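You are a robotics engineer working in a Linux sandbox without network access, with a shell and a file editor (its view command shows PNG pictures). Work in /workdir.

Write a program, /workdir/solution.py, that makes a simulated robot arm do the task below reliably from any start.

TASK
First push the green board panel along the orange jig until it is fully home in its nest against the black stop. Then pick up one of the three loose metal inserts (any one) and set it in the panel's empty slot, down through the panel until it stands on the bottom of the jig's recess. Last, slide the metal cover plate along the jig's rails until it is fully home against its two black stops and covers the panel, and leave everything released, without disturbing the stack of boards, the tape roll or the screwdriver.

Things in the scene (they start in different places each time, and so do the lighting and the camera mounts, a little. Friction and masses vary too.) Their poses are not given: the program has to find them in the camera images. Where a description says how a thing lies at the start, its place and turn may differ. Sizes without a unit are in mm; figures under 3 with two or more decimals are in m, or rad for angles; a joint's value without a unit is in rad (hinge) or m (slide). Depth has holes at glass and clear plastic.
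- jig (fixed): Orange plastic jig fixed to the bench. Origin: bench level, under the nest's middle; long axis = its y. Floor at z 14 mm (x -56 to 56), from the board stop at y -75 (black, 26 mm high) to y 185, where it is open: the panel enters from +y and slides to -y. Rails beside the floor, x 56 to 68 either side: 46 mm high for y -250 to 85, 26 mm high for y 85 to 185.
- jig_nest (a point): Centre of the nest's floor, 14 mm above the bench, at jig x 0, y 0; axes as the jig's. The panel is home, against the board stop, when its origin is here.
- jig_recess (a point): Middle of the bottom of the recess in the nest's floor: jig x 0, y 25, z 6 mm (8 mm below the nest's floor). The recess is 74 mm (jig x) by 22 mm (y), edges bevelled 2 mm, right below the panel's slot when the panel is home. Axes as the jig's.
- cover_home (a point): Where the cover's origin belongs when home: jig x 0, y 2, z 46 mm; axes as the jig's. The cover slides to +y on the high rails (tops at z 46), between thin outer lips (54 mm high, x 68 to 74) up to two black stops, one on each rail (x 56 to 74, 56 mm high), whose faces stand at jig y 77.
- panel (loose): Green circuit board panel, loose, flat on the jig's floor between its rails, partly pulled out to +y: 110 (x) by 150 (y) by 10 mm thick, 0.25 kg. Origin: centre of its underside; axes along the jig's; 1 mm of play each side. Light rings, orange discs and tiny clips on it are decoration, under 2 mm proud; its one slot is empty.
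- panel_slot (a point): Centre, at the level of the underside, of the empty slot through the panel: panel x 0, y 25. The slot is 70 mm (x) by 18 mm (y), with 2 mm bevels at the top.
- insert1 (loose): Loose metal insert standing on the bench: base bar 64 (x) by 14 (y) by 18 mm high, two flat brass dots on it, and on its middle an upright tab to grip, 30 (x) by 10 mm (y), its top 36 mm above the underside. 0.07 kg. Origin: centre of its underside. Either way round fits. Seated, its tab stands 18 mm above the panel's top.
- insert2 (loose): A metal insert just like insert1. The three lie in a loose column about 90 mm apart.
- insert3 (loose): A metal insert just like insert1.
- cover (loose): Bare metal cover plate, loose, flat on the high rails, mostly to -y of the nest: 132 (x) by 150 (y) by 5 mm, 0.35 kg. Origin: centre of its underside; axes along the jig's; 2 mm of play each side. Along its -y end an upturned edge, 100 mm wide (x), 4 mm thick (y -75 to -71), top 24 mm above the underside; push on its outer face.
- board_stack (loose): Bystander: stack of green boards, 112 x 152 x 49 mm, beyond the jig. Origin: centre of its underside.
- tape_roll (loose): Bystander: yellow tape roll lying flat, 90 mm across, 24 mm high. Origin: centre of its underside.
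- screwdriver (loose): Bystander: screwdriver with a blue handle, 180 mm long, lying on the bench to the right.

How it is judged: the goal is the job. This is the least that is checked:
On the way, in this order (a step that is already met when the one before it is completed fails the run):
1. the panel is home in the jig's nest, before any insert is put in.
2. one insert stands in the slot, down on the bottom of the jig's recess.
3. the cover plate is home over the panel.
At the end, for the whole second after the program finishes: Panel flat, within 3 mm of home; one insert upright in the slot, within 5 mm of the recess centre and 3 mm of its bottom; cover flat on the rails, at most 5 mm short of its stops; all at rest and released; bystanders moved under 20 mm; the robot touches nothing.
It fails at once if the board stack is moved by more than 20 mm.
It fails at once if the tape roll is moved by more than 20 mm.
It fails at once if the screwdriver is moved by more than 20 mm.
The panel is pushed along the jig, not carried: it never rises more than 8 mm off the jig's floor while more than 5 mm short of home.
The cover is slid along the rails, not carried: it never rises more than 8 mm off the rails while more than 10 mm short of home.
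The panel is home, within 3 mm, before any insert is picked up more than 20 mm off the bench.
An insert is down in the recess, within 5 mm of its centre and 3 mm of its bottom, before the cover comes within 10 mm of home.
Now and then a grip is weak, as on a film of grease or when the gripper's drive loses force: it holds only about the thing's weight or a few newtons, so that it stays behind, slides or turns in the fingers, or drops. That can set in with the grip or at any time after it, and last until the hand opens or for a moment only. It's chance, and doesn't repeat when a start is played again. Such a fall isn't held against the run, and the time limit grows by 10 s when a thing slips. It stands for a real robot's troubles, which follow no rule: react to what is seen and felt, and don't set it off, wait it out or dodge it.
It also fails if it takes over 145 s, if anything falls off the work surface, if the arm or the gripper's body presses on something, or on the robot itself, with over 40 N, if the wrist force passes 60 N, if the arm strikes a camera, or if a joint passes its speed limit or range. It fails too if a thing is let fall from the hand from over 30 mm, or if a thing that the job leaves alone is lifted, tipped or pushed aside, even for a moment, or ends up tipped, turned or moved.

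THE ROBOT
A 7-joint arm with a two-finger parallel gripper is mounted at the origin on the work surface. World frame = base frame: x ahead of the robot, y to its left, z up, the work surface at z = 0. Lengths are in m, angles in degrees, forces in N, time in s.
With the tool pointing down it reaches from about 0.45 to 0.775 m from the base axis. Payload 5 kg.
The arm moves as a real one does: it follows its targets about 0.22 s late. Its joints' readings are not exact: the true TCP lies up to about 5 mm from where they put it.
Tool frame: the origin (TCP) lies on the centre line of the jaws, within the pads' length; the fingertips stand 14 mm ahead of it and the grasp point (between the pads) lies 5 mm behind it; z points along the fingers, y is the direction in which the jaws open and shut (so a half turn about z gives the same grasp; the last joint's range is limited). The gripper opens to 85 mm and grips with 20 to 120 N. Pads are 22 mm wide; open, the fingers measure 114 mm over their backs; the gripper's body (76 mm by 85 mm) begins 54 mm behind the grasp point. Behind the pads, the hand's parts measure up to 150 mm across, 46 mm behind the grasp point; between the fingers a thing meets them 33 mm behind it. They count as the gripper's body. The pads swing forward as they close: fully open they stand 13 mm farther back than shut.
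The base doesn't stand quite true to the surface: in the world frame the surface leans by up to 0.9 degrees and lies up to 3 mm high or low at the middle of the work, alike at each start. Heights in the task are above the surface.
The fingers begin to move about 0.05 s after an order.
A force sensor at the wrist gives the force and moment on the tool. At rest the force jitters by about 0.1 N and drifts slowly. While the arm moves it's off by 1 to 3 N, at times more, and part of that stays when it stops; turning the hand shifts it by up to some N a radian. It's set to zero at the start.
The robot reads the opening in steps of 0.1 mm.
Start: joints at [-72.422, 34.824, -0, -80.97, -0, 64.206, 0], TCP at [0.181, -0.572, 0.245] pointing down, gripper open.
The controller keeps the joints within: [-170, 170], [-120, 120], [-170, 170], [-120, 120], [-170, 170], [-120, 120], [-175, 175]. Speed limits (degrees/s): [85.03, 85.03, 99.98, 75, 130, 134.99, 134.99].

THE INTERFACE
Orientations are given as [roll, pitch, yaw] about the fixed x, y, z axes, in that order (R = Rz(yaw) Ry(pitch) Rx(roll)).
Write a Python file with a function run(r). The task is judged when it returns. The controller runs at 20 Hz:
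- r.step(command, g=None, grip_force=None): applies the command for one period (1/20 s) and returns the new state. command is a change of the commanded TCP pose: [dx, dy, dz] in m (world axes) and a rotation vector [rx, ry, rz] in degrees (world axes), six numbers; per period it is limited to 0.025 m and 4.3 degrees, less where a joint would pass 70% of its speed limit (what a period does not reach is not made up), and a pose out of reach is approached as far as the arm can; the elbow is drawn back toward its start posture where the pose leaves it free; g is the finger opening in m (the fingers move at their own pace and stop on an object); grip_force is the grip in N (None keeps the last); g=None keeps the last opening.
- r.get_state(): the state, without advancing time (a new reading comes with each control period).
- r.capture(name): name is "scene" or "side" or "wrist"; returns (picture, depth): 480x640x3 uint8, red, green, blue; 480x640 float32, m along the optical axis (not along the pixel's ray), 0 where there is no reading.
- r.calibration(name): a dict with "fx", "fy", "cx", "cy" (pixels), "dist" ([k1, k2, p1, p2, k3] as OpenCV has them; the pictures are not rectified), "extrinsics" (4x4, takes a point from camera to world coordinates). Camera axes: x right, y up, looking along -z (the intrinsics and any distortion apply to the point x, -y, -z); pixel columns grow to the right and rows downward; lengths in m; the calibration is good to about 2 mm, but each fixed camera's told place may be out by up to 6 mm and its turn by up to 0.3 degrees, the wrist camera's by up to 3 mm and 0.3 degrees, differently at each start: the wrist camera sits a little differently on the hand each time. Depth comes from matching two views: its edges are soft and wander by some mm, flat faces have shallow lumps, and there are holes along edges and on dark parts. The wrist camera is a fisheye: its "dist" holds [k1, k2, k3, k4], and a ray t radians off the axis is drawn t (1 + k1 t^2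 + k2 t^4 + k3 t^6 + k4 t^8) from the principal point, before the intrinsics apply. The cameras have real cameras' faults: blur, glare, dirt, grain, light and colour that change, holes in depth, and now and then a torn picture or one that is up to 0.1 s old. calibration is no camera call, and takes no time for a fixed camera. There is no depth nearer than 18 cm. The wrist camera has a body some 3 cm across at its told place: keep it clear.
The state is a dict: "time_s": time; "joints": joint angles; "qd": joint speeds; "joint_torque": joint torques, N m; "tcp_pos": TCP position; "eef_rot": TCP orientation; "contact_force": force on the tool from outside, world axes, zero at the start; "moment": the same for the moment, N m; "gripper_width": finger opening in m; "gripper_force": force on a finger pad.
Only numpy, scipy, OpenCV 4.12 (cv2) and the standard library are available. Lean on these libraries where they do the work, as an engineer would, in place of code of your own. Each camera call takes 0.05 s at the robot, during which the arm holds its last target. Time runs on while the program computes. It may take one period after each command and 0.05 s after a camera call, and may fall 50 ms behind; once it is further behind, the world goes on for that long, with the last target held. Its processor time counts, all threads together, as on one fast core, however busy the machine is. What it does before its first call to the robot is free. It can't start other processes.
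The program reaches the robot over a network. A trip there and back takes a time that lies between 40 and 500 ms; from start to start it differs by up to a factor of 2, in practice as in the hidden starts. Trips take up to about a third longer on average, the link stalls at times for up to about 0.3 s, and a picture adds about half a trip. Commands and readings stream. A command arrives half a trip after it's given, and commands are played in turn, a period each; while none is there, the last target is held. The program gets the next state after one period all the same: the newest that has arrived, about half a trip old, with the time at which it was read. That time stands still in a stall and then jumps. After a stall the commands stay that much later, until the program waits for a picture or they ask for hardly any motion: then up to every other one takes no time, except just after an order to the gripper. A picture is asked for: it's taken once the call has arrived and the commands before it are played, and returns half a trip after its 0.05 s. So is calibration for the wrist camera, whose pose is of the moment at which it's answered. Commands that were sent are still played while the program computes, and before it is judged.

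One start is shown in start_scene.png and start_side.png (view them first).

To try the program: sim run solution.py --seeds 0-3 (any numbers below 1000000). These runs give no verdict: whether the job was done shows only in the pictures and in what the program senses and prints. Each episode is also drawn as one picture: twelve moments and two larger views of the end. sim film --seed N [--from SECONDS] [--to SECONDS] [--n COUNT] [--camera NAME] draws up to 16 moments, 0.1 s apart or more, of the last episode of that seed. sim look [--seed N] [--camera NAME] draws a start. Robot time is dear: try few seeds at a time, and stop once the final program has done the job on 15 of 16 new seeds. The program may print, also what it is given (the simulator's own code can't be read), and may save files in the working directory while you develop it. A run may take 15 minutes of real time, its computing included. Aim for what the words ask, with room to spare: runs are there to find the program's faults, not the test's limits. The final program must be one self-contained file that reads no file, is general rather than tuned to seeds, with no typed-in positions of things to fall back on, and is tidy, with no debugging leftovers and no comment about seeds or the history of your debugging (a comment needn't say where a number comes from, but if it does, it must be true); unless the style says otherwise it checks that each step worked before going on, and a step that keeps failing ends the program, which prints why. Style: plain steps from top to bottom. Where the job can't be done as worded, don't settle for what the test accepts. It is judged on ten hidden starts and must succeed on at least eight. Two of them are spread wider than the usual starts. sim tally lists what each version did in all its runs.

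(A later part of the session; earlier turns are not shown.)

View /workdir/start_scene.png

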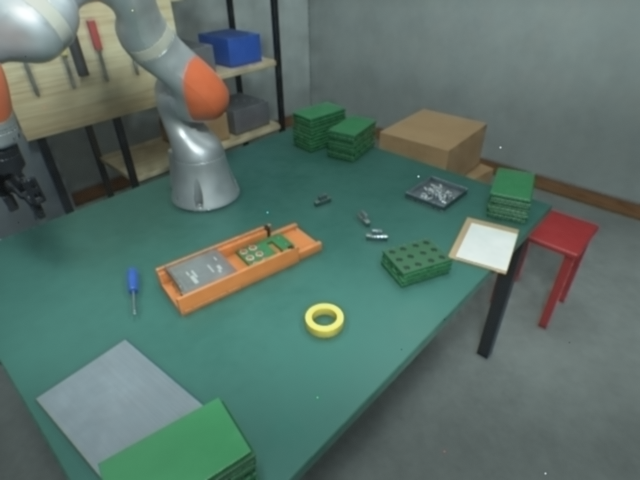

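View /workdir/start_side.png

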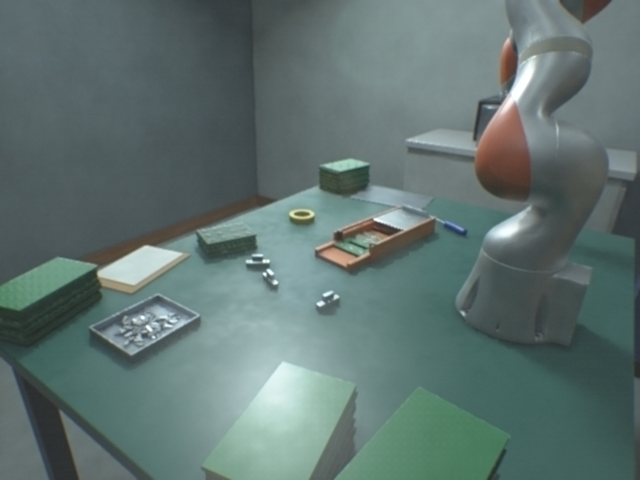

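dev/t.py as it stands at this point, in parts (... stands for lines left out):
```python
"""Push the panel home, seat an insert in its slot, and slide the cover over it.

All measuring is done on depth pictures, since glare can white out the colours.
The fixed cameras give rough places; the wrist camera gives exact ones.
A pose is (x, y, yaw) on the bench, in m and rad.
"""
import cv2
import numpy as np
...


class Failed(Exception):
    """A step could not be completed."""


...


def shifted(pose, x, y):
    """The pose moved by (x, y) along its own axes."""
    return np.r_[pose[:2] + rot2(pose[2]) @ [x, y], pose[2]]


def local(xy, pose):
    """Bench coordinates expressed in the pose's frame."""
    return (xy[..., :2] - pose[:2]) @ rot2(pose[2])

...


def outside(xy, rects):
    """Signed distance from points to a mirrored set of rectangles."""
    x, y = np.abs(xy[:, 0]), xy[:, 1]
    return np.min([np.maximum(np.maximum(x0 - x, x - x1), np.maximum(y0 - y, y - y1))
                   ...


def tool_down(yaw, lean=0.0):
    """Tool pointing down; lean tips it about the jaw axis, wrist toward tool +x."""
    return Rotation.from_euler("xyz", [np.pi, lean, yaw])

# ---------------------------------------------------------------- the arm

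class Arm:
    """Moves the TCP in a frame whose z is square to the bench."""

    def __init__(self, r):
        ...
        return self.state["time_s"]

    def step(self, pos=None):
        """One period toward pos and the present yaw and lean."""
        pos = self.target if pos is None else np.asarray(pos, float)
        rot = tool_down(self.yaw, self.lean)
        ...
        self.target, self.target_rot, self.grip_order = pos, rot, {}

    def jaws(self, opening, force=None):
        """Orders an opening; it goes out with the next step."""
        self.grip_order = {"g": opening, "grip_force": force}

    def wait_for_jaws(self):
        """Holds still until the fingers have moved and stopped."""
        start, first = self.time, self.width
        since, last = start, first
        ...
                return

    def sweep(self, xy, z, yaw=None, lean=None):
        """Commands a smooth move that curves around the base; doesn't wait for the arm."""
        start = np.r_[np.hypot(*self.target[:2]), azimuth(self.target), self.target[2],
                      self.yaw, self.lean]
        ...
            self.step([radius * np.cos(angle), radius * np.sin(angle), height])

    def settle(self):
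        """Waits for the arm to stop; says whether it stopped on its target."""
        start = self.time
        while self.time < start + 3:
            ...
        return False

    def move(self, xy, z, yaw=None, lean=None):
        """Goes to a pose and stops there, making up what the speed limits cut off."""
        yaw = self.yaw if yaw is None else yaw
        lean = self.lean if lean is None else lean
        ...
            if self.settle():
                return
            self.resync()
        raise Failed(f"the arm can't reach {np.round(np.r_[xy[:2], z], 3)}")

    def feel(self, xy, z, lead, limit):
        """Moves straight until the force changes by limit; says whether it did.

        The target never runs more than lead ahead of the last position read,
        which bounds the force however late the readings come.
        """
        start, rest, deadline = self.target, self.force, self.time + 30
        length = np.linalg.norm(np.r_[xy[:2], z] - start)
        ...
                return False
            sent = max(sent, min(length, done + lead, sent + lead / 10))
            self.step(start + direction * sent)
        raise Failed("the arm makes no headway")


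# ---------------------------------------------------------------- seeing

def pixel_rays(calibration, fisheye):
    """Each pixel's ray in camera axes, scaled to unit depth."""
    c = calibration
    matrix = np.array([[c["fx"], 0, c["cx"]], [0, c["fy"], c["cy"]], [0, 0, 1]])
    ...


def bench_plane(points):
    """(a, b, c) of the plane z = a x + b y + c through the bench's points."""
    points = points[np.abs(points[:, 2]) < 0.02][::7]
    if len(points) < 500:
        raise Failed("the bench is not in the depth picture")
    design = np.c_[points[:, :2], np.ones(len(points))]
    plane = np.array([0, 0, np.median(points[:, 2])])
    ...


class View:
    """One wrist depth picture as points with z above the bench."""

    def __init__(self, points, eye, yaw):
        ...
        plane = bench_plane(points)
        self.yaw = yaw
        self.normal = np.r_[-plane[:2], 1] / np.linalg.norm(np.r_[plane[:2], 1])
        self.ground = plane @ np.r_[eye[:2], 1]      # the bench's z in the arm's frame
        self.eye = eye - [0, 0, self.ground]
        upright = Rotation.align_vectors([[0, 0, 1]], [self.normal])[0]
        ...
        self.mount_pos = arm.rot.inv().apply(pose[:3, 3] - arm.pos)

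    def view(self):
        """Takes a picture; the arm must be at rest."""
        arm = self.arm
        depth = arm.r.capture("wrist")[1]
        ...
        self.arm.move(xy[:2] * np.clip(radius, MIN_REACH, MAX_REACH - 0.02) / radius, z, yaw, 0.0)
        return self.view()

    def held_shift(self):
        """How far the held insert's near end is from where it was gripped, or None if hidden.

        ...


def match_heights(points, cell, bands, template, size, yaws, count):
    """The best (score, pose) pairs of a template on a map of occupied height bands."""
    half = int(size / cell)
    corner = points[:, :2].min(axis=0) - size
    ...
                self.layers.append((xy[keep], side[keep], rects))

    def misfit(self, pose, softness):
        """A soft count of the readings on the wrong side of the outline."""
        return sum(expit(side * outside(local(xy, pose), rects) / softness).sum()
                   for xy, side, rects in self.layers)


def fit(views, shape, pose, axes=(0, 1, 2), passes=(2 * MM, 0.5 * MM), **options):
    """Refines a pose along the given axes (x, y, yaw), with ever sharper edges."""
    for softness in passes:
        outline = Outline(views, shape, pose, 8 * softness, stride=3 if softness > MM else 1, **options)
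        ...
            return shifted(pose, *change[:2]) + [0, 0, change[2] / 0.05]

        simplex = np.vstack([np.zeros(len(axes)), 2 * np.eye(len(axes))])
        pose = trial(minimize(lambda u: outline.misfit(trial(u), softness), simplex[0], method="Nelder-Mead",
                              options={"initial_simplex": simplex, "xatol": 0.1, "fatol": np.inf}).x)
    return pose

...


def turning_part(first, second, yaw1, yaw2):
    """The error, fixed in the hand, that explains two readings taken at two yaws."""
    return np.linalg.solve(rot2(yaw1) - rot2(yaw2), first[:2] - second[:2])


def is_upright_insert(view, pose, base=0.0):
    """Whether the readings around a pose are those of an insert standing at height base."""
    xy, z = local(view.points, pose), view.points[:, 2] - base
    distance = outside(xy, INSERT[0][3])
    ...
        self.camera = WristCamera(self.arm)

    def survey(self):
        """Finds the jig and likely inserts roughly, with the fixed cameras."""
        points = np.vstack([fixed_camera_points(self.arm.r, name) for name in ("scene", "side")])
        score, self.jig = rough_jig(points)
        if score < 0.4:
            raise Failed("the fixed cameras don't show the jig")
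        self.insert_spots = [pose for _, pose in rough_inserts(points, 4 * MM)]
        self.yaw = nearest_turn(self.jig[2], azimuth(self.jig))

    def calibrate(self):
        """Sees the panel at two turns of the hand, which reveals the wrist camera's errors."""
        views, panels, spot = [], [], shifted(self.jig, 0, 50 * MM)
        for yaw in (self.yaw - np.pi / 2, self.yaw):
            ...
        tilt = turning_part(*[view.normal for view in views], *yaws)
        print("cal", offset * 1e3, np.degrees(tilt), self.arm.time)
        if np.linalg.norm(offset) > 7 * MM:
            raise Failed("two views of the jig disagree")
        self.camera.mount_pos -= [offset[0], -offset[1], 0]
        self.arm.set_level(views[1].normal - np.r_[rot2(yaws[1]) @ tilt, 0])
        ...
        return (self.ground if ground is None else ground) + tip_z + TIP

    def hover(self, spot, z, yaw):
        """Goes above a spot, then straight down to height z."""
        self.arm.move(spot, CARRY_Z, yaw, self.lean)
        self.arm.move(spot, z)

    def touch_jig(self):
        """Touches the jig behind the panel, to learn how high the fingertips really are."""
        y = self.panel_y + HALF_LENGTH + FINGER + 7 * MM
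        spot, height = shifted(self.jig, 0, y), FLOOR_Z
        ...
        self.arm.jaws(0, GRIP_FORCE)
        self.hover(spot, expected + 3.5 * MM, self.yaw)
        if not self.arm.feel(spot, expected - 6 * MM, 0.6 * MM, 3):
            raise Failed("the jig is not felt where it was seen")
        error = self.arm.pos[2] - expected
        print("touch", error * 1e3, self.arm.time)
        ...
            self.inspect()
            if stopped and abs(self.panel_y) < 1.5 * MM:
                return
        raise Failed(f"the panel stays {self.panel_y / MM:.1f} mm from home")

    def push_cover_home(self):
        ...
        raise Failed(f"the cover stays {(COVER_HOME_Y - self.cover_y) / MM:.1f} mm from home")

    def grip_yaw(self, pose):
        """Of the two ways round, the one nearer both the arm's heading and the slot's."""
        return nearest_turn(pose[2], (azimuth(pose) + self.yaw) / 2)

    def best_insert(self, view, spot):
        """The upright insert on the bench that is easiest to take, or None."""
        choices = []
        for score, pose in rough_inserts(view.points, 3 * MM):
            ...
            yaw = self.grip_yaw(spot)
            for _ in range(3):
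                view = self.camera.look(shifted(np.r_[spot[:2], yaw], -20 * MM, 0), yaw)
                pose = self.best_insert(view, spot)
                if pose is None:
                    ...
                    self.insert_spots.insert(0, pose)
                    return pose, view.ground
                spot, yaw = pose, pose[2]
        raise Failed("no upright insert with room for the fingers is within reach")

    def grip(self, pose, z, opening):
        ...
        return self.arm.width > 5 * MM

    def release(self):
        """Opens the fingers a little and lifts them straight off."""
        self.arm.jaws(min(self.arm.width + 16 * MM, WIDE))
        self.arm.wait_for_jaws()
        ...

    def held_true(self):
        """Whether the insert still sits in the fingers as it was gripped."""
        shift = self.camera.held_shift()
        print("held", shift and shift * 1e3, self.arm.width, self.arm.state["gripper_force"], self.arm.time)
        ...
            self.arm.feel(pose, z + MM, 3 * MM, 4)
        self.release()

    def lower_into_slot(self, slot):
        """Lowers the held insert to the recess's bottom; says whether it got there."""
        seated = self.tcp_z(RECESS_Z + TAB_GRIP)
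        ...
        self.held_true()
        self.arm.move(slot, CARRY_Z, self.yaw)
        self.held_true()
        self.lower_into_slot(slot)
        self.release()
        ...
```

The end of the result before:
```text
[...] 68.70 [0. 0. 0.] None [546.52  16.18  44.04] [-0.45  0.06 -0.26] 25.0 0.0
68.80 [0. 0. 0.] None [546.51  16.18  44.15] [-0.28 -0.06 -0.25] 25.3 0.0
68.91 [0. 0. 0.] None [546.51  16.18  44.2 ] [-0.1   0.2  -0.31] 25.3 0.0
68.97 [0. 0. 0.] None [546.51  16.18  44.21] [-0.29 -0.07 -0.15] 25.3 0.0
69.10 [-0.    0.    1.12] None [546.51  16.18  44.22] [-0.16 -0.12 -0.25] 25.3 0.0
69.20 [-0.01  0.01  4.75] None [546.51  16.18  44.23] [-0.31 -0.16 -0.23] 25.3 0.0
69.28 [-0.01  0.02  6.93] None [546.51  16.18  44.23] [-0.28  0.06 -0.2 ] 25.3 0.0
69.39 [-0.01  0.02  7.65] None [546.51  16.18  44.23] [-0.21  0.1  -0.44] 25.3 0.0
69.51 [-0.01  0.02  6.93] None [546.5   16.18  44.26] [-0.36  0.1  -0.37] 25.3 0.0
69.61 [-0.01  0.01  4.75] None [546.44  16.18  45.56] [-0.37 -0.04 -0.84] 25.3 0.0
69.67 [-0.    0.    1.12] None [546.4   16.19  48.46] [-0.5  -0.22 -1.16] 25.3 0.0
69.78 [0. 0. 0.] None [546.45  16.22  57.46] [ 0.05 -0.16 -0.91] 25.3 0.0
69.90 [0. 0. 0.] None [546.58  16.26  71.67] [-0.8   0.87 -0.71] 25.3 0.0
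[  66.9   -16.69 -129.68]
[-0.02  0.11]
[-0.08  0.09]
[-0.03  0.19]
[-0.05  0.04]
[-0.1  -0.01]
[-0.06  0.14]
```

```bash
cd /workdir; cat > solution.py <<'E'
"""Push the panel home, seat an insert in its slot, and slide the cover over it.

All measuring is done on depth pictures, since glare can white out the colours.
The fixed cameras give rough places; the wrist camera gives exact ones.
A pose is (x, y, yaw) on the bench, in m and rad. The steps are in run(), at the end.
"""
import cv2
import numpy as np
from scipy.optimize import minimize
from scipy.spatial import cKDTree
from scipy.spatial.transform import Rotation
from scipy.special import expit

MM = 1e-3
PERIOD = 0.05

# Outlines, in mm in each thing's own frame. A layer is (lowest, highest, top,
# rectangles): points between the two heights belong inside the rectangles, and
# rays that go on below the top pass outside. Rectangles (x0, x1, y0, y1) are
# mirrored about x = 0.
JIG_BASE = [(-68, 68, -250, 185)]
BAR = [(-32, 32, -7, 7)]
TAB = [(-15, 15, -5, 5)]
JIG = [(11.5, 16.5, 14, JIG_BASE),
       (43.5, 48.5, 46, [(56, 74, -250, 85)]),
       (53, 58, 55, [(68, 74, -250, 85), (56, 74, 77, 89)])]
PANEL = [(21, 27, 24, [(-68, 68, -75, 15), (-68, 68, 35, 75), (36, 68, -75, 75)])]
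COVER = [(48.5, 53, 51, [(-66, 66, -75, 75)])]
INSERT = [(13, 40, 18, BAR), (23, 40, 36, TAB)]

FLOOR_Z = 14 * MM
LOW_RAIL_Z = 26 * MM
RECESS_Z = 6 * MM
SLOT_Y = 25 * MM
HALF_LENGTH = 75 * MM        # of the panel and of the cover
COVER_HOME_Y = 2 * MM
BAR_TOP = 18 * MM            # these three are heights above the insert's underside
TAB_GRIP = 22 * MM
TAB_TOP = 36 * MM

TIP = 14 * MM                # fingertips ahead of the TCP
PAD = 11 * MM                # half the width of a pad
FINGER_END = 7 * MM          # thickness of a finger's last 5 mm
FINGER = 14.5 * MM           # its thickness above that
WIDE, NARROW = 85 * MM, 26 * MM
GRIP_FORCE = 20
WRIST = 0.285                # wrist joint behind the TCP
MIN_REACH = 0.418            # wrist joint from the base axis, with the elbow near its limit
MAX_REACH = 0.77
LOOK_Z = 0.15                # TCP height that keeps the jig within the wrist camera's depth range
CARRY_Z = 0.11               # TCP height at which a held insert clears the jig

# How far a target may run ahead of the arm where it may touch something.
TOUCH_LEAD = 0.5 * MM
LOWER_LEAD = 1.5 * MM
STOP_LEAD = 1.5 * MM
SLIDE_LEAD = 20 * MM


class Failed(Exception):
    """A step could not be completed."""


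# ---------------------------------------------------------------- geometry

def rot2(angle):
    c, s = np.cos(angle), np.sin(angle)
    return np.array([[c, -s], [s, c]])


def shifted(pose, x, y):
    """The pose moved by (x, y) along its own axes."""
    return np.r_[pose[:2] + rot2(pose[2]) @ [x, y], pose[2]]


def local(xy, pose):
    """Bench coordinates expressed in the pose's frame."""
    return (xy[..., :2] - pose[:2]) @ rot2(pose[2])


def nearest_turn(yaw, wanted):
    """Of yaw and its half turns, the one nearest to the wanted angle."""
    return yaw + np.pi * np.round((wanted - yaw) / np.pi)


def azimuth(xy):
    return np.arctan2(xy[1], xy[0])


def outside(xy, rects):
    """Signed distance from points to a mirrored set of rectangles."""
    x, y = np.abs(xy[..., 0]), xy[..., 1]
    return np.min([np.maximum(np.maximum(x0 - x, x - x1), np.maximum(y0 - y, y - y1))
                   for x0, x1, y0, y1 in np.array(rects) * MM], axis=0)


def box_pose(points):
    """Pose of the smallest rectangle around the points, x along its length."""
    centre, (width, height), angle = cv2.minAreaRect((points[:, :2] / MM).astype(np.float32))
    return np.r_[np.array(centre) * MM, np.radians(angle + 90 * (height > width))]


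def upright(normal):
    """The rotation that turns a normal to z."""
    return Rotation.align_vectors([[0, 0, 1]], [normal])[0]


def tool_down(yaw, lean=0.0):
    """Tool pointing down; lean tips it about the jaw axis, wrist toward tool +x."""
    return Rotation.from_euler("xyz", [np.pi, lean, yaw])


def turning_part(first, second, yaw1, yaw2):
    """The error, fixed in the hand, that explains two readings taken at two yaws."""
    return np.linalg.solve(rot2(yaw1) - rot2(yaw2), first[:2] - second[:2])


# ---------------------------------------------------------------- the arm

class Arm:
    """Moves the TCP in a frame whose z is square to the bench."""

    def __init__(self, r):
        self.r = r
        self.state = r.get_state()
        self.grip_order = {}
        self.level = Rotation.identity()
        self.resync()

    def resync(self):
        """Takes the place of the resting arm as its target."""
        self.target, self.target_rot = self.pos, self.rot
        _, self.lean, self.yaw = self.rot.as_euler("xyz")

    @property
    def pos(self):
        return self.level.apply(self.state["tcp_pos"])

    @property
    def rot(self):
        return self.level * Rotation.from_euler("xyz", self.state["eef_rot"], degrees=True)

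    @property
    def force(self):
        return np.asarray(self.state["contact_force"])

    @property
    def width(self):
        return self.state["gripper_width"]

    @property
    def time(self):
        return self.state["time_s"]

    def step(self, pos=None):
        """One period toward pos and the present yaw and lean."""
        pos = self.target if pos is None else np.asarray(pos, float)
        rot = tool_down(self.yaw, self.lean)
        change = [pos - self.target, (rot * self.target_rot.inv()).as_rotvec(degrees=True)]
        self.state = self.r.step(self.level.inv().apply(change).ravel().tolist(), **self.grip_order)
        self.target, self.target_rot, self.grip_order = pos, rot, {}

    def jaws(self, opening):
        """Orders an opening; it goes out with the next step."""
        self.grip_order = {"g": opening, "grip_force": GRIP_FORCE}

    def jaws_and_wait(self, opening):
        """Holds still until the fingers have moved and stopped."""
        self.jaws(opening)
        since, last, moved = self.time, self.width, False
        deadline = self.time + 4
        while self.time < min(deadline, since + (0.3 if moved else 2.0)):
            self.step()
            if abs(self.width - last) > 0.7 * MM:
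                since, last, moved = self.time, self.width, True

    def sweep(self, xy, z, yaw=None, lean=None):
        """Commands a smooth move that curves around the base; doesn't wait for the arm."""
        start = np.r_[np.hypot(*self.target[:2]), azimuth(self.target), self.target[2],
                      self.yaw, self.lean]
        end = np.r_[np.hypot(*xy[:2]), azimuth(xy), z, self.yaw if yaw is None else yaw,
                    self.lean if lean is None else lean]
        change = end - start
        seconds = max(np.max(np.abs(change) / [0.12, 0.45, 0.15, 0.9, 0.3]),
                      abs(change[3] - change[1]) / 0.9)
        for u in np.linspace(0, 1, int(seconds / PERIOD) + 6)[1:]:
            radius, angle, height, self.yaw, self.lean = start + change * u * u * (3 - 2 * u)
            self.step([radius * np.cos(angle), radius * np.sin(angle), height])

    def rise(self):
        """Commands a move straight up, clear of everything on the bench."""
        if self.target[2] < CARRY_Z - MM:
            self.sweep(self.target, CARRY_Z)

    def settle(self):
        """Waits for the arm to stop; says whether it stopped on its target."""
        start = self.time
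        while self.time < start + 4:
            self.step()
            if np.max(np.abs(self.state["qd"])) < 0.5:
                if (np.linalg.norm(self.pos - self.target) < 0.4 * MM
                        and (self.rot * self.target_rot.inv()).magnitude() < 0.004):
                    return True
                if self.time > start + 2:
                    break
        return False

    def move(self, xy, z, yaw=None, lean=None):
        """Goes to a pose and stops there, making up what the speed limits cut off."""
        yaw = self.yaw if yaw is None else yaw
        lean = self.lean if lean is None else lean
        for _ in range(3):
            self.sweep(xy, z, yaw, lean)
            if self.settle():
                return
            self.resync()
        raise Failed(f"the arm can't reach {np.round(np.r_[xy[:2], z], 3)}")

    def feel(self, xy, z, lead, limit):
        """Moves straight until the force changes by limit; says whether it did.

        The target never runs more than lead ahead of the last position read,
        which bounds the force however late the readings come.
        """
        start, rest, deadline = self.target, self.force, self.time + 30
        length = np.linalg.norm(np.r_[xy[:2], z] - start)
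        direction = (np.r_[xy[:2], z] - start) / length
        sent = 0.0
        while self.time < deadline:
            done = (self.pos - start) @ direction
            if np.linalg.norm(self.force - rest) > limit:
                self.step(start + direction * (done - 0.1 * MM))
                return True
            if done > length - 0.2 * MM:
                return False
            sent = max(sent, min(length, done + lead, sent + lead / 10))
            self.step(start + direction * sent)
        raise Failed("the arm makes no headway")


# ---------------------------------------------------------------- the cameras

def camera_matrix(calibration):
    c = calibration
    return np.array([[c["fx"], 0, c["cx"]], [0, c["fy"], c["cy"]], [0, 0, 1]])


def pixel_rays(calibration, undistort):
    """Each pixel's ray in camera axes, scaled to unit depth."""
    pixels = np.dstack(np.meshgrid(np.arange(640.0), np.arange(480.0))).reshape(-1, 1, 2)
    xy = undistort(pixels, camera_matrix(calibration), np.asarray(calibration["dist"], float))
    xy = xy.reshape(480, 640, 2)
    return np.dstack([xy[..., 0], -xy[..., 1], -np.ones((480, 640))])


def bench_plane(points):
    """(a, b, c) of the plane z = a x + b y + c through the bench's points."""
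    points = points[np.abs(points[:, 2]) < 0.025][::7]
    if len(points) < 500:
        raise Failed("the bench is not in the depth picture")
    design = np.c_[points[:, :2], np.ones(len(points))]
    plane = np.array([0, 0, np.median(points[:, 2])])
    for tolerance in np.array([10, 5, 3, 2]) * MM:
        keep = np.abs(design @ plane - points[:, 2]) < tolerance
        plane = np.linalg.lstsq(design[keep], points[keep, 2], rcond=None)[0]
    return plane


def fixed_camera_points(r, name):
    """What a fixed camera sees around the arm's reach, with z above the bench."""
    calibration = r.calibration(name)
    depth = r.capture(name)[1]
    pose = np.asarray(calibration["extrinsics"])
    points = (pixel_rays(calibration, cv2.undistortPoints) * depth[..., None])[depth > 0]
    points = points @ pose[:3, :3].T + pose[:3, 3]
    radius = np.hypot(points[:, 0], points[:, 1])
    points = points[(points[:, 0] > 0.15) & (radius > 0.3) & (radius < 0.88)]
    plane = bench_plane(points)
    points[:, 2] -= points[:, :2] @ plane[:2] + plane[2]
    return points


class View:
    """One wrist depth picture as points with z above the bench."""

    def __init__(self, points, eye):
        points = points[np.hypot(*(points[:, :2] - eye[:2]).T) < 0.4]
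        plane = bench_plane(points)
        self.normal = np.r_[-plane[:2], 1]
        self.ground = plane @ np.r_[eye[:2], 1]      # the bench's z in the arm's frame
        self.eye = eye - [0, 0, self.ground]
        self.points = (points - eye) @ upright(self.normal).as_matrix().T + self.eye


class WristCamera:
    def __init__(self, arm):
        self.arm = arm
        self.calibration = arm.r.calibration("wrist")
        self.rays = pixel_rays(self.calibration, cv2.fisheye.undistortPoints)
        pose = np.asarray(self.calibration["extrinsics"])
        self.mount_rot = arm.rot.inv() * Rotation.from_matrix(pose[:3, :3])
        self.mount_pos = arm.rot.inv().apply(pose[:3, 3] - arm.pos)

    def view(self):
        """Takes a picture; the arm must be at rest."""
        arm = self.arm
        depth = arm.r.capture("wrist")[1]
        eye = arm.pos + arm.rot.apply(self.mount_pos)
        points = (self.rays * depth[..., None])[depth > 0]
        return View(points @ (arm.rot * self.mount_rot).as_matrix().T + eye, eye)

    def look(self, xy, yaw):
        """Opens the hand, moves as near above xy as the arm reaches and takes a picture."""
        radius = np.hypot(*xy[:2])
        self.arm.rise()
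        self.arm.jaws(WIDE)
        self.arm.move(xy[:2] * np.clip(radius, MIN_REACH, MAX_REACH) / radius, LOOK_Z, yaw, 0.0)
        return self.view()

    def held_shift(self):
        """How far the held insert's near end lies from its place in a true grip; None if hidden.

        The insert is too near for depth, so it shows as a hole against the background.
        """
        corner = tool_down(0, self.arm.lean).inv().apply([32 * MM, 0, -TAB_GRIP - TIP])
        seen = self.mount_rot.inv().apply(corner - self.mount_pos) * [1, -1, -1]
        column, row = cv2.fisheye.projectPoints(
            seen.reshape(1, 1, 3), np.zeros(3), np.zeros(3), camera_matrix(self.calibration),
            np.asarray(self.calibration["dist"], float))[0].ravel()
        hole = (self.arm.r.capture("wrist")[1] == 0).astype(np.uint8)
        hole = cv2.morphologyEx(hole, cv2.MORPH_OPEN, np.ones((3, 7), np.uint8))
        first = int(row) + 50
        strip = hole[first:first - 90:-1, int(column) - 22:int(column) + 6]
        length = np.percentile(np.cumprod(strip, axis=0).sum(axis=0), 30)
        if length > 75:
            return None
        return (row - (first - length)) * seen[2] / self.calibration["fy"]


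# ---------------------------------------------------------------- finding things

def match_heights(points, cell, bands, template, size, yaws, count):
    """The best (score, pose) pairs of a template on a map of occupied height bands."""
    half = int(size / cell)
    corner = points[:, :2].min(axis=0) - size
    cells = ((points[:, :2] - corner) / cell).astype(int)
    grid = np.zeros((*(cells.max(axis=0) + half + 2), len(bands) + 1), np.float32)
    grid[cells[:, 0], cells[:, 1], np.digitize(points[:, 2] / MM, bands)] = 1
    offsets = np.moveaxis(np.mgrid[-half:half + 1, -half:half + 1], 0, -1) * cell / MM
    scores = []
    for yaw in yaws:
        xy = offsets @ rot2(yaw)
        weights = template(np.abs(xy[..., 0]), xy[..., 1]).astype(np.float32)
        scores.append(cv2.matchTemplate(grid, weights / weights.clip(0).sum(), cv2.TM_CCORR))
    scores = np.array(scores)
    found, near = [], half // 2
    for _ in range(count):
        k, i, j = np.unravel_index(scores.argmax(), scores.shape)
        centre = corner + (np.array([i, j]) + half + 0.5) * cell
        found.append((scores[k, i, j], np.r_[centre, yaws[k]]))
        scores[:, max(i - near, 0):i + near + 1, max(j - near, 0):j + near + 1] = -1
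    return found


def rough_jig(points):
    def template(x, y):
        body = (x < 74) & (y > -250) & (y < 185)
        around = (x < 100) & (y > -275) & (y < 210) & ~body
        high = body & (((x > 56) & (y < 85)) | ((y > -190) & (y < -70)))
        low = body & ~high & (y > -20)
        return np.dstack([0.5 * around - body, low, 1.0 * high - low - 0.5 * around])

    points = points[(points[:, 2] > -0.01) & (points[:, 2] < 0.065)]
    yaws = np.radians(np.arange(-180, 180, 6))
    return match_heights(points, 10 * MM, [7, 36], template, 0.29, yaws, 1)[0]


def rough_inserts(points, cell):
    def template(x, y):
        y = np.abs(y)
        bar, tab = (x < 32) & (y < 7), (x < 15) & (y < 6)
        around = ((x > 40) | (y > 16)) & (x < 52) & (y < 26)
        return np.dstack([-1.0 * bar, bar - 0.5 * around, 2.0 * tab - around - (bar & (x > 21)),
                          -2.0 * (bar | around)])

    yaws = np.radians(np.arange(-90, 90, 15))
    return match_heights(points[points[:, 2] > -0.01], cell, [7, 23, 43], template, 0.056, yaws, 6)


class Outline:
    """A thing's outline set against the depth readings within band of it."""

    def __init__(self, views, shape, pose, band, stride, base=0.0, window=None):
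        self.layers = []
        for view in views:
            points, eye = view.points[::stride] - [0, 0, base], view.eye - [0, 0, base]
            z = points[:, 2] / MM
            for lowest, highest, top, rects in shape:
                hit = points[(z > lowest) & (z < highest), :2]
                below = points[z < top - 2.5] - eye
                passed = eye[:2] + below[:, :2] * (top * MM - eye[2]) / below[:, 2:]
                xy = np.vstack([hit, passed])
                side = np.r_[np.ones(len(hit)), -np.ones(len(passed))]
                keep = outside(local(xy, pose), rects) < band
                if window:
                    keep &= window(xy)
                self.layers.append((xy[keep], side[keep], rects))

    def misfit(self, pose, softness):
        """A soft count of the readings on the wrong side of the outline."""
        return sum(expit(side * outside(local(xy, pose), rects) / softness).sum()
                   for xy, side, rects in self.layers)


def fit(views, shape, pose, axes=(0, 1, 2), passes=(2 * MM, 0.5 * MM), **options):
    """Refines a pose along the given axes (x, y, yaw), with ever sharper edges."""
    for softness in passes:
        outline = Outline(views, shape, pose, 8 * softness, 3 if softness > MM else 1, **options)

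        def trial(u):
            change = np.zeros(3)
            change[list(axes)] = u * softness
            return shifted(pose, *change[:2]) + [0, 0, change[2] / 0.05]

        simplex = np.vstack([np.zeros(len(axes)), 2 * np.eye(len(axes))])
        best = minimize(lambda u: outline.misfit(trial(u), softness), simplex[0], method="Nelder-Mead",
                        options={"initial_simplex": simplex, "xatol": 0.1, "fatol": np.inf})
        pose = trial(best.x)
    return pose


def along_jig(views, shape, jig, lowest, highest):
    """Jig y of a thing that slides between the rails, with its origin in the given range."""
    def window(xy):
        own = local(xy, jig)
        return (np.abs(own[:, 0]) < 50 * MM) & (own[:, 1] > lowest - 65 * MM)

    outline = Outline(views, shape, jig, 1.0, 3, window=window)
    y = min(np.arange(lowest, highest, 3 * MM), key=lambda y: outline.misfit(shifted(jig, 0, y), 2 * MM))
    return local(fit(views, shape, shifted(jig, 0, y), (1,), (0.5 * MM,), window=window), jig)[1]


def panel_along(views, jig):
    return along_jig(views, PANEL, jig, -5 * MM, 140 * MM)


def cover_along(views, jig):
    return along_jig(views, COVER, jig, -230 * MM, 20 * MM)


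def is_upright_insert(points, pose, base=0.0):
    """Whether the readings around a pose are those of an insert standing at height base."""
    xy, z = local(points, pose), points[:, 2] - base
    off_bar, off_tab = outside(xy, BAR), outside(xy, TAB)
    body = np.sum((z > 6 * MM) & (off_bar < 0))
    tab = np.sum((np.abs(z - TAB_TOP) < 2 * MM) & (off_tab < 0))
    too_high = np.sum((z > np.where(off_tab < 4 * MM, TAB_TOP, BAR_TOP) + 3 * MM) & (off_bar < 0))
    too_low = np.sum((z < np.where(off_tab < -2.5 * MM, TAB_TOP, BAR_TOP) - 3 * MM) & (off_bar < -2.5 * MM))
    return tab >= 30 and too_high + too_low < 0.1 * body


def room_for_fingers(points, pose, opening, tip_z):
    """Free distance beside and behind two fingers lowered to tip_z, counted up to 20 mm."""
    x, y = np.abs(local(points[points[:, 2] > tip_z - 2 * MM], pose)).T
    beyond = y > opening / 2 - MM
    distance = np.maximum(x[beyond] - PAD, y[beyond] - opening / 2 - FINGER)
    return np.sort(np.r_[distance, np.full(8, 20 * MM)])[7]


# ---------------------------------------------------------------- the job

class Job:
    def __init__(self, r):
        self.arm = Arm(r)
        self.camera = WristCamera(self.arm)

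    def say(self, text):
        print(f"{self.arm.time:5.1f} s  {text}")

    # Getting ready

    def survey(self):
        """Finds the jig and likely inserts roughly, with the fixed cameras."""
        for _ in range(3):
            self.bench = np.vstack([fixed_camera_points(self.arm.r, name) for name in ("scene", "side")])
            score, self.jig = rough_jig(self.bench)
            if score > 0.4:
                self.insert_spots = [pose for _, pose in rough_inserts(self.bench, 4 * MM)]
                self.yaw = nearest_turn(self.jig[2], azimuth(self.jig))
                return
        raise Failed("the fixed cameras don't show the jig")

    def calibrate(self):
        """Sees the panel at two turns of the hand, which reveals the wrist camera's errors."""
        for _ in range(2):
            yaws, spot = (self.yaw - np.pi / 2, self.yaw), shifted(self.jig, 0, 50 * MM)
            normals, panels = [], []
            for yaw in yaws:
                view = self.camera.look(spot, yaw)
                self.jig = fit([view], JIG, self.jig, passes=(4 * MM, 2 * MM, 0.5 * MM))
                normals.append(view.normal)
                panels.append(shifted(self.jig, 0, panel_along([view], self.jig)))
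            offset, tilt = turning_part(*panels, *yaws), turning_part(*normals, *yaws)
            if np.linalg.norm(offset) < 6 * MM:
                break
        else:
            raise Failed("two views of the jig disagree")
        flip = tool_down(0)
        self.camera.mount_pos -= flip.apply(np.r_[offset, 0])
        self.camera.mount_rot = flip * upright(np.r_[tilt, 1]) * flip * self.camera.mount_rot
        self.arm.level = upright(normals[1] - np.r_[rot2(yaws[1]) @ tilt, 0])
        self.arm.resync()
        self.measure([self.camera.view()])
        self.yaw = nearest_turn(self.jig[2], self.yaw)

        # A jig too near the base for an upright hand is worked with the wrist leaning outward.
        nearest = min(np.hypot(*shifted(self.jig, 0, y)[:2]) for y in np.linspace(-0.24, 0.18, 40))
        self.lean = np.arcsin(max(MIN_REACH - nearest, 0) / WRIST)
        self.say(f"jig at {np.round(self.jig[:2], 3)}, turned {np.degrees(self.jig[2]):.1f} degrees; "
                 f"panel {self.panel_y / MM:.0f} mm out, cover at {self.cover_y / MM:.0f} mm")

    def touch_jig(self):
        """Touches the jig behind the panel, to learn how high the fingertips really are."""
        y = self.panel_y + HALF_LENGTH + FINGER + 3 * MM
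        spot, height = shifted(self.jig, 0, y), FLOOR_Z
        if y > 187 * MM:
            spot, height = shifted(self.jig, 62 * MM, 150 * MM), LOW_RAIL_Z
        expected = self.tcp_z(height) + PAD * np.sin(self.lean)
        self.arm.jaws(0)
        self.hover(spot, expected + 4 * MM, self.yaw)
        if not self.arm.feel(spot, expected - 6 * MM, TOUCH_LEAD, 3):
            raise Failed("the jig is not felt where it was seen")
        error = self.arm.pos[2] - expected
        self.camera.mount_pos[2] -= error
        self.ground += error
        self.arm.move(spot, self.tcp_z(height + 6 * MM))

    def measure(self, views):
        """Takes the places of the jig, the panel and the cover from wrist views."""
        self.views, self.ground = views, views[0].ground
        self.points = np.vstack([view.points for view in views])
        self.jig = fit(views, JIG, self.jig)
        self.panel_y, self.cover_y = panel_along(views, self.jig), cover_along(views, self.jig)
        self.slot = shifted(self.jig, 0, self.panel_y + SLOT_Y)

    def inspect(self):
        self.measure([self.camera.look(shifted(self.jig, -15 * MM, SLOT_Y), self.yaw)])

    def inspect_crosswise(self):
        """Adds a view from another side, where the glare falls differently."""
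        self.measure(self.views + [self.camera.look(shifted(self.jig, 0, 0), self.yaw + np.pi / 2)])

    def tcp_z(self, tip_z):
        """The TCP height that puts the fingertips tip_z above the bench at the jig."""
        return self.ground + tip_z + TIP

    def hover(self, spot, z, yaw):
        """Goes above a spot, then straight down to height z."""
        self.arm.move(spot, CARRY_Z, yaw, self.lean)
        self.arm.move(spot, z)

    # Pushing

    def push(self, way, face_y, home_y, tip_z, thickness):
        """Pushes a face along jig y with shut fingers; says whether a stop was felt."""
        arm, z = self.arm, self.tcp_z(tip_z)
        start = shifted(self.jig, 0, face_y - way * (FINGER + 3 * MM))
        if np.linalg.norm(arm.target - np.r_[start[:2], z]) > 2 * MM:
            arm.rise()
            arm.jaws(0)
            self.hover(start, z, self.yaw)
        home = shifted(self.jig, 0, home_y - way * thickness)
        stopped = (arm.feel(shifted(home, 0, -way * 4 * MM), z, SLIDE_LEAD, 12)
                   or arm.feel(shifted(home, 0, way * 5 * MM), z, STOP_LEAD, 5))
        arm.move(shifted(np.r_[arm.target[:2], self.jig[2]], 0, -way * 8 * MM), z)
        return stopped

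    def push_panel_home(self):
        for _ in range(3):
            stopped = self.push(-1, self.panel_y + HALF_LENGTH, HALF_LENGTH, 20 * MM, FINGER_END)
            self.inspect()
            if stopped and abs(self.panel_y) < 1.5 * MM:
                self.say(f"panel against its stop, seen {self.panel_y / MM:.1f} mm from home")
                return
        raise Failed(f"the panel stays {self.panel_y / MM:.1f} mm from home")

    def push_cover_home(self):
        for _ in range(3):
            stopped = self.push(1, self.cover_y - HALF_LENGTH, COVER_HOME_Y - HALF_LENGTH, 53 * MM, FINGER)
            self.inspect()
            short = COVER_HOME_Y - self.cover_y
            if stopped and abs(short) < 2.5 * MM:
                self.say(f"cover against its stops, seen {short / MM:.1f} mm from home")
                return
        raise Failed(f"the cover stays {short / MM:.1f} mm from home")

    # Choosing an insert

    def grip_yaw(self, pose):
        """Of the two ways round, the one nearer both the arm's heading and the slot's."""
        return nearest_turn(pose[2], (azimuth(pose) + self.yaw) / 2)

    def reaches(self, pose):
        return MIN_REACH - 3 * MM < np.hypot(*shifted(pose, WRIST * np.sin(self.lean), 0)[:2]) < MAX_REACH

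    def best_insert(self, view, spot):
        """The upright insert on the bench that is easiest to take, or None."""
        choices = []
        for score, pose in rough_inserts(view.points, 3 * MM):
            if score < 0.2 or outside(local(pose, self.jig), JIG_BASE) < 0:
                continue
            pose = fit([view], INSERT, pose)
            pose[2] = self.grip_yaw(pose)
            room = room_for_fingers(view.points, pose, NARROW, TAB_GRIP)
            if self.reaches(pose) and room > 3 * MM and is_upright_insert(view.points, pose):
                choices.append((np.linalg.norm(pose[:2] - spot[:2]) - 20 * min(room, 12 * MM), pose))
        return min(choices, key=lambda choice: choice[0])[1] if choices else None

    def insert_on_bench(self):
        """Looks at the likely spots until an insert is seen from above; gives pose and grip height."""
        for spot in self.insert_spots:
            yaw = self.grip_yaw(spot)
            for _ in range(2):
                view = self.camera.look(shifted(np.r_[spot[:2], yaw], -20 * MM, 0), yaw)
                pose = self.best_insert(view, spot)
                if pose is None:
                    yaw = nearest_turn(yaw + np.pi / 2, azimuth(spot))
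                elif np.linalg.norm(pose[:2] - view.eye[:2]) > 0.1:
                    spot, yaw = pose, pose[2]
                else:
                    self.insert_spots.insert(0, pose)
                    return pose, view.ground + TAB_GRIP + TIP
        raise Failed("no upright insert with room for the fingers is within reach")

    # Handling an insert

    def grip(self, pose, z, opening):
        """Takes hold of a thing and lifts it; says whether it is in the hand."""
        arm = self.arm
        arm.jaws(opening)
        self.hover(pose, z, pose[2])
        for _ in range(3):
            arm.jaws_and_wait(0)
            if arm.state["gripper_force"] > GRIP_FORCE / 2:
                break
            self.say("the grip feels weak; gripping again")
            arm.jaws_and_wait(opening)
        arm.move(pose, CARRY_Z)
        return self.holding()

    def holding(self):
        return self.arm.width > 5 * MM and self.arm.state["gripper_force"] > 0.05

    def held_true(self):
        """Whether the insert sits in the fingers as it was gripped."""
        shift = self.camera.held_shift()
        return self.holding() and self.arm.width < 12 * MM and (shift is None or abs(shift) < 2.5 * MM)

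    def release(self):
        """Opens the fingers a little and lifts them straight off."""
        self.arm.jaws_and_wait(min(self.arm.width + 14 * MM, WIDE))
        self.arm.rise()

    def put_down(self, pose, z, margin):
        """Lowers what is in the hand until it stands, from margin above height z."""
        if self.holding():
            self.hover(pose, z + margin, pose[2])
            self.arm.feel(pose, z + 0.3 * MM, LOWER_LEAD, 3)
            self.release()

    def lower_into_slot(self):
        """Lowers the held insert until it stands; says whether it went into the slot."""
        seated = self.tcp_z(RECESS_Z + TAB_GRIP)
        self.arm.move(self.slot, seated + 21 * MM)
        if not self.arm.feel(self.slot, seated + 1.5 * MM, LOWER_LEAD, 4):
            self.arm.feel(self.slot, seated - MM, TOUCH_LEAD, 2)
        return self.arm.pos[2] < seated + 14 * MM

    def carry_to_slot(self, pose, z):
        """Takes the held insert to the slot, or back to where it stood if that goes wrong."""
        self.arm.move(self.slot, CARRY_Z, self.yaw)
        if not self.held_true():
            self.say("the insert slipped on the way")
        elif self.lower_into_slot():
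            self.release()
            return
        else:
            self.say("the insert does not enter the slot")
            self.arm.rise()
        self.put_down(pose, z, 16 * MM)

    # What lies on the jig

    def insert_is_seated(self):
        pose = fit(self.views, INSERT[1:], self.slot, (0, 1), base=RECESS_Z)
        return (np.linalg.norm(local(pose, self.jig) - [0, SLOT_Y]) < 4 * MM
                and is_upright_insert(self.points, pose, RECESS_Z))

    def slot_is_empty(self):
        z = self.points[outside(local(self.points, self.slot), BAR) < 0, 2]
        return np.sum(z < FLOOR_Z) > 150 and np.mean(z < FLOOR_Z) > 0.8

    def stray_points(self):
        """The points of a thing that lies on the jig, or None."""
        xy = local(self.points, self.jig)
        panel, cover = self.panel_y / MM, self.cover_y / MM
        surface = np.full(len(xy), np.inf)
        for height, rect in ((14, JIG_BASE[0]), (24, (-56, 56, panel - 90, panel + 75)),
                             (26, (56, 68, 85, 185)), (51, (-66, 66, -250, cover + 75)),
                             (56, (56, 74, -250, 89)), (70, (-74, 74, -250, cover - 60))):
            surface[outside(xy, [rect]) < 3 * MM] = height * MM
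        stray = self.points[self.points[:, 2] > surface + 5 * MM]
        if len(stray) >= 80:
            stray = stray[cKDTree(stray).query_ball_point(stray, 3 * MM, return_length=True) >= 10]
        return stray if len(stray) >= 80 else None

    def insert_on_jig(self, stray):
        """Pose and grip height of a stray insert, or None if it can't be taken by its tab."""
        top = np.percentile(stray[:, 2], 95)
        tab = stray[stray[:, 2] > top - 4 * MM]
        base = np.median(tab[:, 2]) - TAB_TOP
        pose = fit(self.views, INSERT if base > 12 * MM else INSERT[1:], box_pose(tab), base=base)
        pose[2] = self.grip_yaw(pose)
        if (base > RECESS_Z - 2 * MM and is_upright_insert(self.points, pose, base) and self.reaches(pose)
                and room_for_fingers(self.points, pose, NARROW, base + TAB_GRIP) > MM):
            return pose, self.tcp_z(base + TAB_GRIP)
        return None

    def free_spot(self):
        """The clear patch of bench within reach that is nearest to the slot."""
        points = np.vstack([self.bench, self.points])
        spots = points[np.abs(points[:, 2]) < 2 * MM, :2][::20]
        radius = np.hypot(*spots.T)
        clear = cKDTree(points[points[:, 2] > 10 * MM, :2][::3]).query(spots)[0] > 75 * MM
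        spots = spots[clear & (radius > MIN_REACH + 0.03) & (radius < MAX_REACH - 0.05)]
        if not len(spots):
            raise Failed("there is no clear patch of bench for the fallen insert")
        return spots[np.argmin(np.linalg.norm(spots - self.slot[:2], axis=1))]

    def clear_away(self, stray):
        """Takes a fallen insert off the jig, however it lies, and lays it on the bench."""
        box, grips = box_pose(stray), []
        for turn in np.radians([0, 90, 20, -20]):
            for slide in np.array([0, 8, -8, 16, -16, 24, -24]) * MM:
                pose = shifted(np.r_[box[:2], self.grip_yaw(box + [0, 0, turn])], slide, 0)
                xy = local(stray, pose)
                between = np.abs(xy[:, 0]) < PAD + MM
                if np.sum(np.abs(xy[:, 0]) < PAD / 2) < 30:
                    continue
                low, high = np.percentile(xy[between, 1], [1, 99])
                pose, opening = shifted(pose, 0, (low + high) / 2), high - low + 12 * MM
                swing = 13 * MM * ((high - low) / WIDE) ** 2.4       # the pads stand back when apart
                tip_z = np.percentile(stray[between, 2], 70) - min(9 * MM, 13 * MM - swing)
                room = room_for_fingers(self.points, pose, opening, tip_z)
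                if opening <= WIDE and room > MM and self.reaches(pose):
                    cost = abs(slide) + 0.3 * opening + 0.03 * abs(np.sin(2 * turn)) - 3 * min(room, 4 * MM)
                    grips.append((cost, pose, tip_z - swing, opening))
        if not grips:
            raise Failed("a fallen insert lies on the jig where the fingers can't get at it")
        _, pose, tip_z, opening = min(grips, key=lambda grip: grip[0])
        spot = self.free_spot()
        if self.grip(pose, self.tcp_z(tip_z), opening):
            self.put_down(np.r_[spot, azimuth(spot)], self.tcp_z(2 * MM), tip_z - RECESS_Z + 2 * MM)

    def seat_insert(self):
        for _ in range(6):
            stray = self.stray_points()
            if stray is None and self.panel_y > 1.5 * MM:
                self.push_panel_home()
            if stray is None and not self.slot_is_empty():
                raise Failed("the slot is neither seen empty nor properly filled")
            insert = self.insert_on_bench() if stray is None else self.insert_on_jig(stray)
            if insert is None:
                self.say("an insert has fallen on the jig; clearing it away")
                self.clear_away(stray)
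            elif self.grip(*insert, NARROW) and self.held_true():
                self.carry_to_slot(*insert)
            else:
                self.say("the insert slipped as it was lifted")
                self.put_down(*insert, 16 * MM)
                if stray is None:
                    continue
            self.inspect()
            if not (self.insert_is_seated() or self.slot_is_empty() and self.stray_points() is None):
                self.inspect_crosswise()
            if self.insert_is_seated():
                self.say("an insert is seen standing on the bottom of the recess")
                return
        raise Failed("no insert could be seated")


def run(r):
    try:
        job = Job(r)
        job.survey()
        job.calibrate()
        job.touch_jig()
        job.push_panel_home()
        job.seat_insert()
        job.push_cover_home()
        print("Done.")
    except Failed as reason:
        print("Stopped:", reason)
E
cat > dev/dbg.py <<'E'

np.set_printoptions(precision=2,suppress=True,linewidth=150)
def _tr(cls,name,fmt):
    f=getattr(cls,name)
    def w(s,*a,**k):
        o=f(s,*a,**k); print('      .',name,fmt(s,a,o)); return o
    setattr(cls,name,w)
_tr(WristCamera,'held_shift',lambda s,a,o:(o and round(o*1e3,2),round(s.arm.width*1e3,1),round(s.arm.state['gripper_force'],1),s.arm.time))
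_tr(Job,'touch_jig',lambda s,a,o:(s.camera.mount_pos*1e3-[66.9,-16.68,-129.69],round(np.degrees(s.lean),1),s.arm.time))
_tr(Job,'lower_into_slot',lambda s,a,o:(o,round((s.arm.pos[2]-s.tcp_z(.028))*1e3,2),s.arm.time))
_tr(Job,'best_insert',lambda s,a,o:(o if o is None else (o*[1e3,1e3,57.3],round(room_for_fingers(a[0].points,o,NARROW,TAB_GRIP)*1e3)),s.arm.time))
_tr(Job,'insert_is_seated',lambda s,a,o:(o,local(fit(s.views,INSERT[1:],s.slot,(0,1),base=RECESS_Z),s.jig)*1e3,round(s.panel_y*1e3,1)))
_st=Arm.settle
def _s(s):
    o=_st(s)
    if not o: print('      . settle off',(s.pos-s.target)*1e3,s.time)
    return o
Arm.settle=_s
E
cat solution.py dev/dbg.py dev/rec.py > dev/t.py; sim run dev/t.py --seeds 0,2,6,102
```

```text
seed 0: ran (105.52 s, 2.19 s of it while the program computed)
  peaks (forces smoothed over 0.04 s; joint_speed as a share of its limit): {'wrist_N': 15.92, 'joint_speed': 0.44}
  printed:
          . settle off [-0.  0. -0.] 13.4917
     16.6 s  jig at [ 0.51 -0.03], turned -12.2 degrees; panel 75 mm out, cover at -140 mm
          . touch_jig (array([ 1.03, -1.48,  1.93]), np.float64(0.0), 32.0083)
     42.1 s  panel against its stop, seen -0.4 mm from home
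          . settle off [-0. -0. -0.] 49.05
          . best_insert ((array([648.56, 202.33,  83.84]), 20), 51.85)
          . held_shift (np.float64(0.44), 9.3, 23.7, 58.5333)
          . settle off [-0.02 -0.   -0.02] 65.3333
          . held_shift (np.float64(0.44), 9.3, 23.7, 69.075)
          . lower_into_slot (np.True_, np.float64(0.23), 83.55)
          . insert_is_seated (np.True_, array([ 0.9 , 24.99]), np.float64(-0.3))
          . insert_is_seated (np.True_, array([ 0.9 , 24.99]), np.float64(-0.3))
     86.5 s  an insert is seen standing on the bottom of the recess
    103.2 s  cover against its stops, seen -0.0 mm from home
    Done.
    tag 1.22791
seed 2: ran (87.37 s, 2.31 s of it while the program computed)
  peaks (forces smoothed over 0.04 s; joint_speed as a share of its limit): {'wrist_N': 14.4, 'joint_speed': 0.45}
  printed:
          . settle off [-0.  0. -0.] 13.3833
     16.4 s  jig at [0.55 0.03], turned -10.6 degrees; panel 65 mm out, cover at -153 mm
          . touch_jig (array([ 2.08, -0.05,  0.03]), np.float64(0.0), 28.1833)
     37.8 s  panel against its stop, seen -0.7 mm from home
          . best_insert ((array([578.62, 279.46,   3.66]), 16), 42.05)
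          . held_shift (np.float64(-0.63), 9.3, 23.1, 48.5917)
          . held_shift (np.float64(-0.63), 9.3, 23.1, 52.6667)
          . lower_into_slot (np.True_, np.float64(0.12), 65.9917)
          . insert_is_seated (np.True_, array([ 0.59, 24.85]), np.float64(-0.6))
          . insert_is_seated (np.True_, array([ 0.59, 24.85]), np.float64(-0.6))
     68.9 s  an insert is seen standing on the bottom of the recess
     85.1 s  cover against its stops, seen -0.1 mm from home
    Done.
    tag 1.24716
seed 6: ran (96.25 s, 2.68 s of it while the program computed)
  peaks (forces smoothed over 0.04 s; joint_speed as a share of its limit): {'wrist_N': 20.99, 'joint_speed': 0.45}
  printed:
     10.8 s  jig at [0.44 0.04], turned -3.2 degrees; panel 61 mm out, cover at -134 mm
          . settle off [ 0.01 -0.04 -0.01] 17.2
          . touch_jig (array([-0.38, -1.09,  3.09]), np.float64(0.0), 33.425)
     42.8 s  panel against its stop, seen -0.6 mm from home
          . settle off [-0.  0. -0.] 50.0417
          . best_insert ((array([611.26, 312.85, -67.65]), 20), 51.8)
          . held_shift (np.float64(-1.35), 9.3, 23.2, 58.15)
          . held_shift (np.float64(-1.35), 9.3, 23.2, 61.85)
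          . lower_into_slot (np.True_, np.float64(0.27), 75.2917)
          . insert_is_seated (np.True_, array([-0.38, 24.63]), np.float64(-0.6))
          . insert_is_seated (np.True_, array([-0.38, 24.63]), np.float64(-0.6))
     78.2 s  an insert is seen standing on the bottom of the recess
     93.9 s  cover against its stops, seen -0.2 mm from home
    Done.
    tag 1.22954
seed 102: ran (104.08 s, 2.34 s of it while the program computed)
  peaks (forces smoothed over 0.04 s; joint_speed as a share of its limit): {'wrist_N': 23.8, 'joint_speed': 0.47}
  printed:
     10.3 s  jig at [ 0.44 -0.13], turned -5.2 degrees; panel 52 mm out, cover at -119 mm
          . touch_jig (array([-1.73,  0.87, -0.64]), np.float64(0.0), 22.7167)
     32.6 s  panel against its stop, seen -0.5 mm from home
          . settle off [-0.  0. -0.] 39.7917
          . settle off [0. 0. 0.] 44.0833
          . best_insert ((array([387.54, 340.31, -64.3 ]), 20), 44.425)
          . settle off [ 0. -0. -0.] 53.2583
          . settle off [0. 0. 0.] 57.5167
          . held_shift (np.float64(-1.61), 9.3, 22.9, 62.175)
          . held_shift (np.float64(-1.61), 9.3, 22.9, 66.6167)
          . lower_into_slot (np.True_, np.float64(0.55), 81.55)
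          . insert_is_seated (np.True_, array([-0.34, 24.61]), np.float64(-0.6))
          . insert_is_seated (np.True_, array([-0.34, 24.61]), np.float64(-0.6))
     84.7 s  an insert is seen standing on the bottom of the recess
    101.6 s  cover against its stops, seen -0.2 mm from home
    Done.
    tag 1.25764
seed 0 drawn, picture: /workdir/pics/film_49_0.png
seed 2 drawn, picture: /workdir/pics/film_49_2.png
seed 6 drawn, picture: /workdir/pics/film_49_6.png
seed 102 drawn, picture: /workdir/pics/film_49_102.png
4 run
```

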